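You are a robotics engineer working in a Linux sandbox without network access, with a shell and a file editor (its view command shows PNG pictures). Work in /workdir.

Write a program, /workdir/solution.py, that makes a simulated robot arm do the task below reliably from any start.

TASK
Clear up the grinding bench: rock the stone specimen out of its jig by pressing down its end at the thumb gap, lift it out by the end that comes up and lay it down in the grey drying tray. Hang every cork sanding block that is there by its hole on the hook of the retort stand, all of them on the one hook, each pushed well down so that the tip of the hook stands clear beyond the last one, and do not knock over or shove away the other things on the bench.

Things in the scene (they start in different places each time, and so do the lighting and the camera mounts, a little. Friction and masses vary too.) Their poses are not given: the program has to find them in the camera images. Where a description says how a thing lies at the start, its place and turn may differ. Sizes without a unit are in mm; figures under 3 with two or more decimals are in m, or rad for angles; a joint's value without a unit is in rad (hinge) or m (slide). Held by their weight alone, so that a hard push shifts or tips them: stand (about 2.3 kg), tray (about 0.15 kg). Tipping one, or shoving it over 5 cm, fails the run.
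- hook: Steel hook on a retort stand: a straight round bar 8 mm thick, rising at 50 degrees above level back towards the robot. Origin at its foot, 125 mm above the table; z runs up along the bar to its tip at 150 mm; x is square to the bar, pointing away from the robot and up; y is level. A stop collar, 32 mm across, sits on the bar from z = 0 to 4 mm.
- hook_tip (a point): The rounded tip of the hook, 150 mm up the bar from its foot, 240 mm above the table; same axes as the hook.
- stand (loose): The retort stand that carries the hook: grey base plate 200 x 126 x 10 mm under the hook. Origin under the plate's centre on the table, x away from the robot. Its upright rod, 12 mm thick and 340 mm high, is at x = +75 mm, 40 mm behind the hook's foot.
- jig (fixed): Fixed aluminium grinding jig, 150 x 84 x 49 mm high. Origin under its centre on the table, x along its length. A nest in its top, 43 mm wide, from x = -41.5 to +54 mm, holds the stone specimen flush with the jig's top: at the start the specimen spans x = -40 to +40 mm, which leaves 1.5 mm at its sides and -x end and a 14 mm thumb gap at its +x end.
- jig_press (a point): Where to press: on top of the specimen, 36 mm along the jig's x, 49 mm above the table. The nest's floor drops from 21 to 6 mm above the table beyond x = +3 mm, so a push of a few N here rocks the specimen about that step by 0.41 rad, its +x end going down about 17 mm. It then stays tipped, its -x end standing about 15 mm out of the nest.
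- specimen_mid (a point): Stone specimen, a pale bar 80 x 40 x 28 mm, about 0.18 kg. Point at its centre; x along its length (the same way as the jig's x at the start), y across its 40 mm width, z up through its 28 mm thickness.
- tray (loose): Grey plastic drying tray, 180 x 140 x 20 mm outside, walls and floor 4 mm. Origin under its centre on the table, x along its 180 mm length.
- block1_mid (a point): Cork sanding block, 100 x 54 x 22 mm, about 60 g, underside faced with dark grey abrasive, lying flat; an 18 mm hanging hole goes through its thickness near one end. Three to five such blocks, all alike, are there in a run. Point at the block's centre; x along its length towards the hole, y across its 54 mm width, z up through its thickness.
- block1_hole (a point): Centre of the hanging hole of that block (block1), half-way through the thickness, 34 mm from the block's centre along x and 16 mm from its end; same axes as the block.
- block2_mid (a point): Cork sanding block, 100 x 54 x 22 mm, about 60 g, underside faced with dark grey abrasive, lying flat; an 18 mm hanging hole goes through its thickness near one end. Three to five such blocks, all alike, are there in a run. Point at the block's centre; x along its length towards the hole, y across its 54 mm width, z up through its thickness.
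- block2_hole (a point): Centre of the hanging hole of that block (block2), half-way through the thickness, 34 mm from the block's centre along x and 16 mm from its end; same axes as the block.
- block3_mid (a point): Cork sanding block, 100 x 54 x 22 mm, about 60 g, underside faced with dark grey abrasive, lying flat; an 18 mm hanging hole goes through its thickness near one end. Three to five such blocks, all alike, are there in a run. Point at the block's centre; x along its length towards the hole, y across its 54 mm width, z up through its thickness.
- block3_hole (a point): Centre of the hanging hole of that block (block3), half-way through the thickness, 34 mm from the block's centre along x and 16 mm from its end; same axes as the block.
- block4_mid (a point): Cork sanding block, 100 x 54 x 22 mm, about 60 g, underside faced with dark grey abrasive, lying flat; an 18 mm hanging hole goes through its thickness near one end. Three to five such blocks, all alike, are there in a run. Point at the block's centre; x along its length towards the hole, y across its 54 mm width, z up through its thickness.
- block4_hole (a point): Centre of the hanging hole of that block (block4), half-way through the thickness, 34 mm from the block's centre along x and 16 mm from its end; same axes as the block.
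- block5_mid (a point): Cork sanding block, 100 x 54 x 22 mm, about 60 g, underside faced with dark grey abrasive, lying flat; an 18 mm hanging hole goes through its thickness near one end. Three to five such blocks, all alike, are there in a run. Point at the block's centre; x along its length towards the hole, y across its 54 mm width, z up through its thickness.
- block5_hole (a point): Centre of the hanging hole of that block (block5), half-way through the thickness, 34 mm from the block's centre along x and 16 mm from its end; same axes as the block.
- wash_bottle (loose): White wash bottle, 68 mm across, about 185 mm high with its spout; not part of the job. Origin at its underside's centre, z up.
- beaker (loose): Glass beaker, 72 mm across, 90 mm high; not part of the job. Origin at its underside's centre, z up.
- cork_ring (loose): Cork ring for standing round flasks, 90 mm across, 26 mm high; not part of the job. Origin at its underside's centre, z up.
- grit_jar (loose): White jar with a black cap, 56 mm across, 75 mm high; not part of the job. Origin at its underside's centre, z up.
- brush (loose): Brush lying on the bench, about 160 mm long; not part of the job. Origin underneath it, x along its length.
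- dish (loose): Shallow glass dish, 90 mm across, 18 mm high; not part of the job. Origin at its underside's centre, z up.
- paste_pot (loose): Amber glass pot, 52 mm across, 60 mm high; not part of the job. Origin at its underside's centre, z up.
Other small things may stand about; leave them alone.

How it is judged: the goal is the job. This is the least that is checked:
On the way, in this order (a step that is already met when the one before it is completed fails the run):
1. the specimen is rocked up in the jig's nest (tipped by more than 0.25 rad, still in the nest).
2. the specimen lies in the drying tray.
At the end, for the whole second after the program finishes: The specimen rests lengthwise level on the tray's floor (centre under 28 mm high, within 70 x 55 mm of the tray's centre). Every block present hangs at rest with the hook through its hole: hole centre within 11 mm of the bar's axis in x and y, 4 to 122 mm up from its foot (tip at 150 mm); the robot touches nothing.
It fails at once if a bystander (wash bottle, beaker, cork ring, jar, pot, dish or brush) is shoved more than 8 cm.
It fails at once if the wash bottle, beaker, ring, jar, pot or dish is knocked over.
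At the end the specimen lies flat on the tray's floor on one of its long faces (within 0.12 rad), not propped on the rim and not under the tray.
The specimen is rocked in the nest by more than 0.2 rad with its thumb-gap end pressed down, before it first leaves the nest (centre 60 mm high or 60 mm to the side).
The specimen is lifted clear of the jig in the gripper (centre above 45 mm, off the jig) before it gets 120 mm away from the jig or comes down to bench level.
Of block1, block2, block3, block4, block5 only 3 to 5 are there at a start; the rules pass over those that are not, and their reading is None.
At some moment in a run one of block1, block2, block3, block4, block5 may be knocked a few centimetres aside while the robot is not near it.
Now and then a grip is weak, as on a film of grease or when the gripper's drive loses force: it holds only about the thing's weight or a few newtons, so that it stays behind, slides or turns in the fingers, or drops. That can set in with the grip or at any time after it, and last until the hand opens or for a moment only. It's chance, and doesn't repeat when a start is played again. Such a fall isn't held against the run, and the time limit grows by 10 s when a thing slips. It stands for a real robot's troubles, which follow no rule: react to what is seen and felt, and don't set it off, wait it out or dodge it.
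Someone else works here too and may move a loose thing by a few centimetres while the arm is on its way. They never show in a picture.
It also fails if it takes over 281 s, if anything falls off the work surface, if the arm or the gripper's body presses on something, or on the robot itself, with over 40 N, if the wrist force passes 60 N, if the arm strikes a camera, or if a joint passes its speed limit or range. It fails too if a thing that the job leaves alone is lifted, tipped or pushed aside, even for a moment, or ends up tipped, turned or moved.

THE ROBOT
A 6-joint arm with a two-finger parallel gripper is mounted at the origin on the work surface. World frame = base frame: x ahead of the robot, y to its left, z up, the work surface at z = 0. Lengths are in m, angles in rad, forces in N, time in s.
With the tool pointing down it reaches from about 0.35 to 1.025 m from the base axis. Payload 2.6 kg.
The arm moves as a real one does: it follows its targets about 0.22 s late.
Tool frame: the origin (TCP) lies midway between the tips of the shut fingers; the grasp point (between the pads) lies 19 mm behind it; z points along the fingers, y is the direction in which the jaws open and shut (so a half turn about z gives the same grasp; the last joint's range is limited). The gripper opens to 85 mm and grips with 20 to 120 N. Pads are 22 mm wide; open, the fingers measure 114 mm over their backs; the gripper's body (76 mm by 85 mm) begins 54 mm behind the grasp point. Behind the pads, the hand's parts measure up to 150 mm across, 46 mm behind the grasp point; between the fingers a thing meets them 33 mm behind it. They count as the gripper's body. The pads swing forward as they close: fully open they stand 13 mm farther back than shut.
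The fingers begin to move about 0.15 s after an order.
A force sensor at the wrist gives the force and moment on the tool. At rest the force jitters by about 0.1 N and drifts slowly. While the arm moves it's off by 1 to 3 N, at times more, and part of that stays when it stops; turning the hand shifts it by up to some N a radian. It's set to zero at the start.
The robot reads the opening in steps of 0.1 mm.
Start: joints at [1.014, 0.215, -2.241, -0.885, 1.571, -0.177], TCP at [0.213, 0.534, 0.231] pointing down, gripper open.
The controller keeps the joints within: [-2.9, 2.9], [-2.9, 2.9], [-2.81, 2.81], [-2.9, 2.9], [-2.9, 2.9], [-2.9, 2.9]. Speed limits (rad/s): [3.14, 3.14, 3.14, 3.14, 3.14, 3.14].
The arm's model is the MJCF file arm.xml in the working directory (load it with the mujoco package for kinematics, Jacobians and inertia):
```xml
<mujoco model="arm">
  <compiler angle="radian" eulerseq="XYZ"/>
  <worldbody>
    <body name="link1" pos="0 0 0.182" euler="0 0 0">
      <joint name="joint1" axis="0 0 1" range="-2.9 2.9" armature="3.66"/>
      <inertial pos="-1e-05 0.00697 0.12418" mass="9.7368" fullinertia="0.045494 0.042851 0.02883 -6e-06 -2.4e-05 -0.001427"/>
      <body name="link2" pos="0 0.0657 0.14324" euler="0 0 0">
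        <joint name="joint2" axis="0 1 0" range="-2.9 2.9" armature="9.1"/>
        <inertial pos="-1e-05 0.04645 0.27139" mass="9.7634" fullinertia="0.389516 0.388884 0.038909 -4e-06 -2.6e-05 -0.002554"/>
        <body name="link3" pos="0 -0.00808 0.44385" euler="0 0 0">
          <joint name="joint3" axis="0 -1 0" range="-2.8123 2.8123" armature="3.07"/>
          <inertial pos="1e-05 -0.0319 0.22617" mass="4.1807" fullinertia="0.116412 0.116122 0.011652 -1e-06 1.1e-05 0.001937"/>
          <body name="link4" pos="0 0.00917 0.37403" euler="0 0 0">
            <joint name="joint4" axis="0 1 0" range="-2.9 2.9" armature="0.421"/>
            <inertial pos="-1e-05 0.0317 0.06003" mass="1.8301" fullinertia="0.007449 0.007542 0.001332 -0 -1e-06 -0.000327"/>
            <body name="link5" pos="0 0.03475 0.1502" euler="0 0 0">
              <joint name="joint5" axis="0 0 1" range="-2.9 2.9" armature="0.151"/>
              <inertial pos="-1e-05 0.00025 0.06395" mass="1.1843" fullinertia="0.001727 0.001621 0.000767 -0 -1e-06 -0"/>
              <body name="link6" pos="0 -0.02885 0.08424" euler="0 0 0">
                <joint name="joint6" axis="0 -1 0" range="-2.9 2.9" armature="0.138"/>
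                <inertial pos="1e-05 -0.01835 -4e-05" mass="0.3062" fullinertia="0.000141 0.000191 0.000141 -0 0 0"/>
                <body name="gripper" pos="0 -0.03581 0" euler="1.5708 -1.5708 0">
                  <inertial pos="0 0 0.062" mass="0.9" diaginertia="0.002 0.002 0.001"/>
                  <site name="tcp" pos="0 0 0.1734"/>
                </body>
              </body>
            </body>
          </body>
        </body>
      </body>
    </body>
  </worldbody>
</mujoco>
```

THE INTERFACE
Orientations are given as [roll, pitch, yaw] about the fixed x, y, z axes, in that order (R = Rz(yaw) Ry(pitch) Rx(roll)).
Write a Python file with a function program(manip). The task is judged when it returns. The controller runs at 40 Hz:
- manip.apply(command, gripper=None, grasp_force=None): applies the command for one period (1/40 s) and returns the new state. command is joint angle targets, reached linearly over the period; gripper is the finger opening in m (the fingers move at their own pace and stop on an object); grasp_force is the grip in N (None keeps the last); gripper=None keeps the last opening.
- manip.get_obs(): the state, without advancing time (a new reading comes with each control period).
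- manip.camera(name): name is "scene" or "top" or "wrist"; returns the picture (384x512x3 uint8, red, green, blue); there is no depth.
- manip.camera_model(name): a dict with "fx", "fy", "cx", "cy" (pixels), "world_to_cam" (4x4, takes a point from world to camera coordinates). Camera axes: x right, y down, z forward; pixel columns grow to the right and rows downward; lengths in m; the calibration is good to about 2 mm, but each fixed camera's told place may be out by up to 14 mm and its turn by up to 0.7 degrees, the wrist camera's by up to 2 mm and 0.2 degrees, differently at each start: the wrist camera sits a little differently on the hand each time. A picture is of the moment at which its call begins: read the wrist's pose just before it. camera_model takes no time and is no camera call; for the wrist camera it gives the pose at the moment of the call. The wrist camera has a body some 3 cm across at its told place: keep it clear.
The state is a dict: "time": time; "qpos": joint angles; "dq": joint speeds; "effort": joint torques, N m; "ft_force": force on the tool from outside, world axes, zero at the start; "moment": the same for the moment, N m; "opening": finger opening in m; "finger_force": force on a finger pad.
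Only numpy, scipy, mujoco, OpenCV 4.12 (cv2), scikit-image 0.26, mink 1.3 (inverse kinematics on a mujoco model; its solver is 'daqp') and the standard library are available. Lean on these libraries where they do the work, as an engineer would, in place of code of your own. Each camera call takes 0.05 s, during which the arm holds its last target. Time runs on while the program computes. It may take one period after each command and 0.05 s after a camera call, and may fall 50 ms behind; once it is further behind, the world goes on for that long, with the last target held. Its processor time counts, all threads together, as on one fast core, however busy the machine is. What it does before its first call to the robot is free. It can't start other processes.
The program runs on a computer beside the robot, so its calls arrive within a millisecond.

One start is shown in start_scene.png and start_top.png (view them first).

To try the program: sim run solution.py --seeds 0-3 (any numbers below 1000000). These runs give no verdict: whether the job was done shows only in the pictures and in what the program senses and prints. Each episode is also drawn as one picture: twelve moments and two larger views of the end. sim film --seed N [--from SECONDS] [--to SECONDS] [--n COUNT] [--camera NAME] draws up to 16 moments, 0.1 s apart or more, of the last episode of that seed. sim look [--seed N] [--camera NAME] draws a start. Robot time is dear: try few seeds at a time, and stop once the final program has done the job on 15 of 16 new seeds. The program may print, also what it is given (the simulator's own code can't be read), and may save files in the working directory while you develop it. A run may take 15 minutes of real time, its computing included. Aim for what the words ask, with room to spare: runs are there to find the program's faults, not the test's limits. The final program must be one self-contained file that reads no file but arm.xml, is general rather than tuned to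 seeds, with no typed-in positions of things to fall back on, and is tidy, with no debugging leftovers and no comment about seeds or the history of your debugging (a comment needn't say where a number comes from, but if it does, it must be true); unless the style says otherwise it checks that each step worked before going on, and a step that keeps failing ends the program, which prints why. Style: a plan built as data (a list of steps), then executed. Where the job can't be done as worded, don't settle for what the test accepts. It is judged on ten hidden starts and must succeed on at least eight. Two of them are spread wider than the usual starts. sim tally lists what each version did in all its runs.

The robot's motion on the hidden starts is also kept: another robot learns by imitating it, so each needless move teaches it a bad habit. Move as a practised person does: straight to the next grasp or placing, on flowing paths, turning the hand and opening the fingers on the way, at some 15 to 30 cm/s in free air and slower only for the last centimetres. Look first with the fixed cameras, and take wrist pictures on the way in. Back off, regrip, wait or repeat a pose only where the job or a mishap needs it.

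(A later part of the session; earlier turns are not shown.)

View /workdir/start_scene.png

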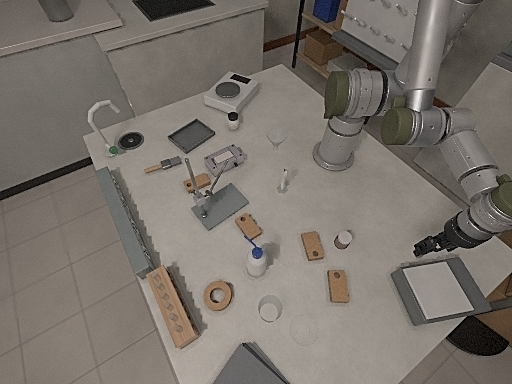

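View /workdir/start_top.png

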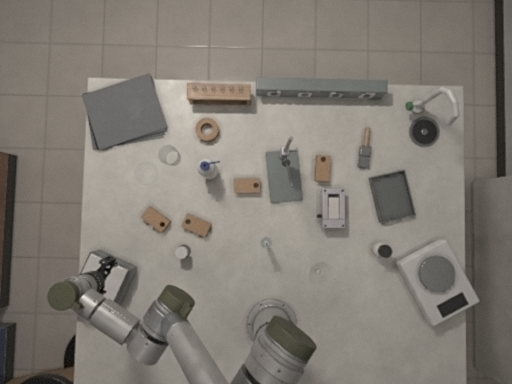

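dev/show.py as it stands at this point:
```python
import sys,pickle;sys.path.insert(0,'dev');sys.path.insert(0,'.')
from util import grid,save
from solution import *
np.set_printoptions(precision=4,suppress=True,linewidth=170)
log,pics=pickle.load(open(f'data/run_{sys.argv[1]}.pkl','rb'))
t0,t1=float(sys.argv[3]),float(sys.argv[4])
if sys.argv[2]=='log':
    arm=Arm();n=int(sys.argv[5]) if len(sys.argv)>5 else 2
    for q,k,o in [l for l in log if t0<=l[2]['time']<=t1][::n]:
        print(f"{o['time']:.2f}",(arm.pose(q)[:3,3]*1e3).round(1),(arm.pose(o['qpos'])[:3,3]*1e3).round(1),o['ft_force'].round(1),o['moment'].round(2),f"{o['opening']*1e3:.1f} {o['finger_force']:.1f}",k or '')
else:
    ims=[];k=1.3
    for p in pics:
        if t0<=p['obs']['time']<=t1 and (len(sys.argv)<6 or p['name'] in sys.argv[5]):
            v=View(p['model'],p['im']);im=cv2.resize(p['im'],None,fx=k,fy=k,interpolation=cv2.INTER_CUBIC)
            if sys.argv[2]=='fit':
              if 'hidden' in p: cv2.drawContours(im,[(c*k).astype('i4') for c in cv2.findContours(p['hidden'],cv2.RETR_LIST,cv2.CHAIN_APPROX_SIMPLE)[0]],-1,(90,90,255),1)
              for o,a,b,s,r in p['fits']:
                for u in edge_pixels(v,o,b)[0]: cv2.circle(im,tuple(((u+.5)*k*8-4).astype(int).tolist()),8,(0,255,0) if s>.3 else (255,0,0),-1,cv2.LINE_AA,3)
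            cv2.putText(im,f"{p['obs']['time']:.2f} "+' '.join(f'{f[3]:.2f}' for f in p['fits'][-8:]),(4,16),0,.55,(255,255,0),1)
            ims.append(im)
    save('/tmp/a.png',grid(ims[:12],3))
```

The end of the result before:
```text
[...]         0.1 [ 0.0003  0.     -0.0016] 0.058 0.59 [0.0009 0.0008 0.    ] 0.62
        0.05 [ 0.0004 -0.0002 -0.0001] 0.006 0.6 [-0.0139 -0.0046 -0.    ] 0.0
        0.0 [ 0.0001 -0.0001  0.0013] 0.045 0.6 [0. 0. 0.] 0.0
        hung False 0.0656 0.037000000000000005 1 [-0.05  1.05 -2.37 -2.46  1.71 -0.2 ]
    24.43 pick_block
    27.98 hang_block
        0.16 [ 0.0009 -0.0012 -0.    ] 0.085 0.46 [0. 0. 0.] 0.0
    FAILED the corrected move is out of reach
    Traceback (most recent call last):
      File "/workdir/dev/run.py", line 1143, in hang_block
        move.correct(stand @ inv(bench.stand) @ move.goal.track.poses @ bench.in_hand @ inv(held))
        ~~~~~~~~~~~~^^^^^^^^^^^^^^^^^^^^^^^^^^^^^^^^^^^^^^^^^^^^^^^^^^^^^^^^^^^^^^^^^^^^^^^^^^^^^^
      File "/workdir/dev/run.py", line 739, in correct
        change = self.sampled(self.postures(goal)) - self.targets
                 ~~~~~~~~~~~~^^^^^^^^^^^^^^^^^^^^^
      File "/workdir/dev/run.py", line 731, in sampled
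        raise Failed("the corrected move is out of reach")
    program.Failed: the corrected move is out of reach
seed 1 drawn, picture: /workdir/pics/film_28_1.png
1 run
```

```bash
cd /workdir; python dev/show.py 1 fit 13 30; python dev/show.py 1 log 15.9 18 3;python dev/show.py 1 log 22.9 24.6 3
```

View /tmp/a.png

```text
15.91 [540.9  88.4 210.9] [535.6  83.8 219. ] [-1.8  0.5 -1.8] [-0.08  0.49  0.  ] 50.9 83.0 
16.03 [542.8  88.8 208.6] [538.9  86.3 213.8] [-2.6 -0.4 -1.3] [-0.09  0.49 -0.  ] 50.9 83.0 
16.11 [544.7  89.1 206.3] [540.4  87.  211.4] [-2.1 -1.  -1.5] [-0.11  0.49 -0.01] 50.9 83.0 
16.18 [546.6  89.5 204. ] [541.9  87.8 209.9] [-2.4  0.3 -1. ] [-0.09  0.49 -0.01] 50.9 83.0 
16.26 [548.4  89.9 201.7] [543.6  88.4 207.9] [-2.   0.  -1.2] [-0.1   0.49 -0.  ] 50.9 83.0 
16.33 [550.3  90.2 199.4] [545.4  89.  205.7] [-1.8 -0.3 -1.1] [-0.1   0.49 -0.01] 50.9 83.0 
16.41 [552.2  90.6 197.1] [547.2  89.5 203.4] [-1.9 -0.3 -1.1] [-0.11  0.49 -0.  ] 50.9 83.0 
16.48 [554.3  91.  194.6] [549.   90.1 201.1] [-2.2 -0.5 -1.5] [-0.1   0.5  -0.01] 50.9 83.0 
16.56 [558.4  91.8 189.7] [550.9  90.6 198.8] [-2.1 -0.3 -1.9] [-0.11  0.5  -0.01] 50.9 83.0 
16.63 [564.4  93.  182.2] [553.3  91.3 196.3] [-2.2 -0.  -1.2] [-0.11  0.49  0.  ] 50.9 83.0 
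16.71 [570.3  94.2 175. ] [556.8  92.3 192.4] [-2.3 -0.1 -0.9] [-0.1   0.49 -0.01] 50.9 83.0 
16.78 [576.   95.3 168.1] [561.6  92.9 186.4] [-2.3 -0.4 -1.2] [-0.11  0.48 -0.02] 50.9 83.0 
16.86 [581.7  96.4 161.2] [566.8  93.7 179.6] [-1.6 -0.  -1.8] [-0.11  0.5   0.  ] 50.9 83.0 
16.93 [587.4  97.5 154.3] [572.2  94.8 172.7] [-1.7 -0.  -0.8] [-0.11  0.48 -0.01] 50.9 83.0 
17.01 [593.1  98.6 147.4] [577.7  95.9 165.8] [-1.7 -0.4 -1.1] [-0.09  0.48 -0.  ] 50.9 83.0 
17.08 [598.7  99.7 140.5] [583.3  96.9 158.8] [-2.1 -0.6 -1.7] [-0.1   0.49 -0.  ] 50.9 83.0 
17.16 [604.4 100.9 133.7] [588.9  98.  152. ] [-1.6  0.2 -1. ] [-0.11  0.48 -0.01] 50.9 83.0 
17.23 [609.7 101.9 127.2] [594.6  99.  145.3] [-1.8 -0.5 -1.4] [-0.1   0.49 -0.01] 50.9 83.0 
17.31 [612.7 102.5 123.6] [600.2 100.1 138.5] [-1.3 -0.2 -2.2] [-0.1   0.48 -0.01] 50.9 83.0 
17.38 [612.9 102.5 123.4] [605.3 101.  132.2] [-1.8 -0.2 -2.5] [-0.1   0.47 -0.01] 50.9 83.0 
17.46 [612.5 102.4 123.9] [608.8 101.7 127.6] [-1.2 -0.1 -1.3] [-0.1   0.48  0.  ] 50.9 83.0 
17.53 [612.4 102.4 124. ] [610.7 102.1 125.5] [-1.5 -0.1 -1.8] [-0.1   0.49 -0.01] 50.9 83.0 
17.61 [612.4 102.4 124. ] [611.5 102.3 124.9] [-2.2  0.1 -1.3] [-0.1   0.47 -0.  ] 50.9 83.0 {'gripper': 0.065}
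17.85 [611.4 102.2 125.3] [612.5 102.4 124.9] [-1.7  0.3 -0.2] [-0.08  0.39  0.01] 64.5 0.0 
17.93 [607.9 101.5 129.6] [612.5 102.4 124.8] [-2.1  0.  -0.5] [-0.09  0.4   0.  ] 65.0 0.0 
18.00 [601.4 100.3 137.4] [612.5 102.4 124.9] [-1.4  0.3 -0. ] [-0.08  0.36 -0.01] 65.0 0.0 
22.90 [552.4  89.1 204.2] [547.6  86.2 211. ] [-1.7 -0.1 -0.8] [-0.1   0.55 -0.  ] 50.9 82.9 
22.98 [554.3  89.4 201.9] [549.3  87.2 208.8] [-2.1 -0.4 -1.1] [-0.11  0.54 -0.01] 50.9 82.9 
23.05 [556.2  89.8 199.6] [551.1  88.1 206.4] [-2.2  0.3 -1.4] [-0.12  0.54  0.01] 50.9 82.9 
23.12 [558.1  90.2 197.3] [552.9  88.9 203.9] [-2.2 -0.5 -1.6] [-0.12  0.56 -0.  ] 50.9 82.9 
23.20 [560.5  90.6 194.4] [554.8  89.6 201.5] [-1.4  0.1 -1.1] [-0.11  0.55  0.  ] 50.9 82.9 
23.27 [565.2  91.5 188.6] [556.7  90.2 199.1] [-2.4 -0.1 -0.7] [-0.11  0.54 -0.  ] 50.9 82.9 
23.35 [571.4  92.8 181.1] [559.3  91.  196.3] [-2.8 -0.5 -0.4] [-0.11  0.56 -0.01] 50.9 82.9 
23.43 [577.2  93.9 174. ] [563.2  92.1 191.8] [-2.1  0.3 -0.8] [-0.11  0.56  0.01] 50.9 82.9 
23.50 [582.9  95.  167.2] [568.2  92.7 185.9] [-2.2 -0.4 -1.4] [-0.12  0.56 -0.01] 50.9 82.9 
23.57 [588.5  96.1 160.3] [573.6  93.5 179.7] [-2.3 -0.1 -0.8] [-0.12  0.55 -0.01] 50.9 82.9 
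23.65 [593.4  97.  154.4] [579.2  94.4 173.6] [-2.8 -0.2 -1. ] [-0.11  0.55 -0.01] 50.9 82.9 
23.73 [596.9  97.7 150.2] [584.6  95.4 166.5] [-2.8 -0.4 -1.7] [-0.11  0.55 -0.01] 50.9 82.9 
23.80 [600.5  98.4 145.7] [589.4  96.3 159.9] [-1.6 -0.7 -1.4] [-0.12  0.56 -0.01] 50.9 82.9 
23.88 [604.3  99.1 141.1] [593.6  97.1 154.5] [-2.2  0.2 -1.1] [-0.11  0.55 -0.  ] 50.9 82.9 
23.95 [608.1  99.8 136.5] [597.5  97.9 149.6] [-1.9  0.5 -1. ] [-0.11  0.56 -0.  ] 50.9 82.9 
24.02 [611.9 100.6 131.9] [601.4  98.6 144.9] [-1.8  0.3 -1.3] [-0.11  0.55 -0.01] 50.9 82.9 
24.10 [615.6 101.3 127.5] [605.3  99.3 140.2] [-2.6 -0.5 -0.8] [-0.1   0.54 -0.01] 50.9 82.9 
24.18 [617.6 101.6 125.1] [609.1 100.  135.5] [-2.  -0.1 -0.2] [-0.1   0.54 -0.  ] 50.9 82.9 
24.25 [617.3 101.6 125.4] [612.5 100.7 131.1] [-1.7 -0.3 -0.7] [-0.11  0.54 -0.01] 50.9 82.9 
24.32 [617.1 101.5 125.7] [614.8 101.1 127.9] [-1.5 -0.2 -1.3] [-0.11  0.56 -0.01] 50.9 82.9 
24.40 [617.1 101.5 125.7] [615.9 101.4 126.6] [-1.8  0.  -1.6] [-0.11  0.55  0.  ] 50.9 82.9
```

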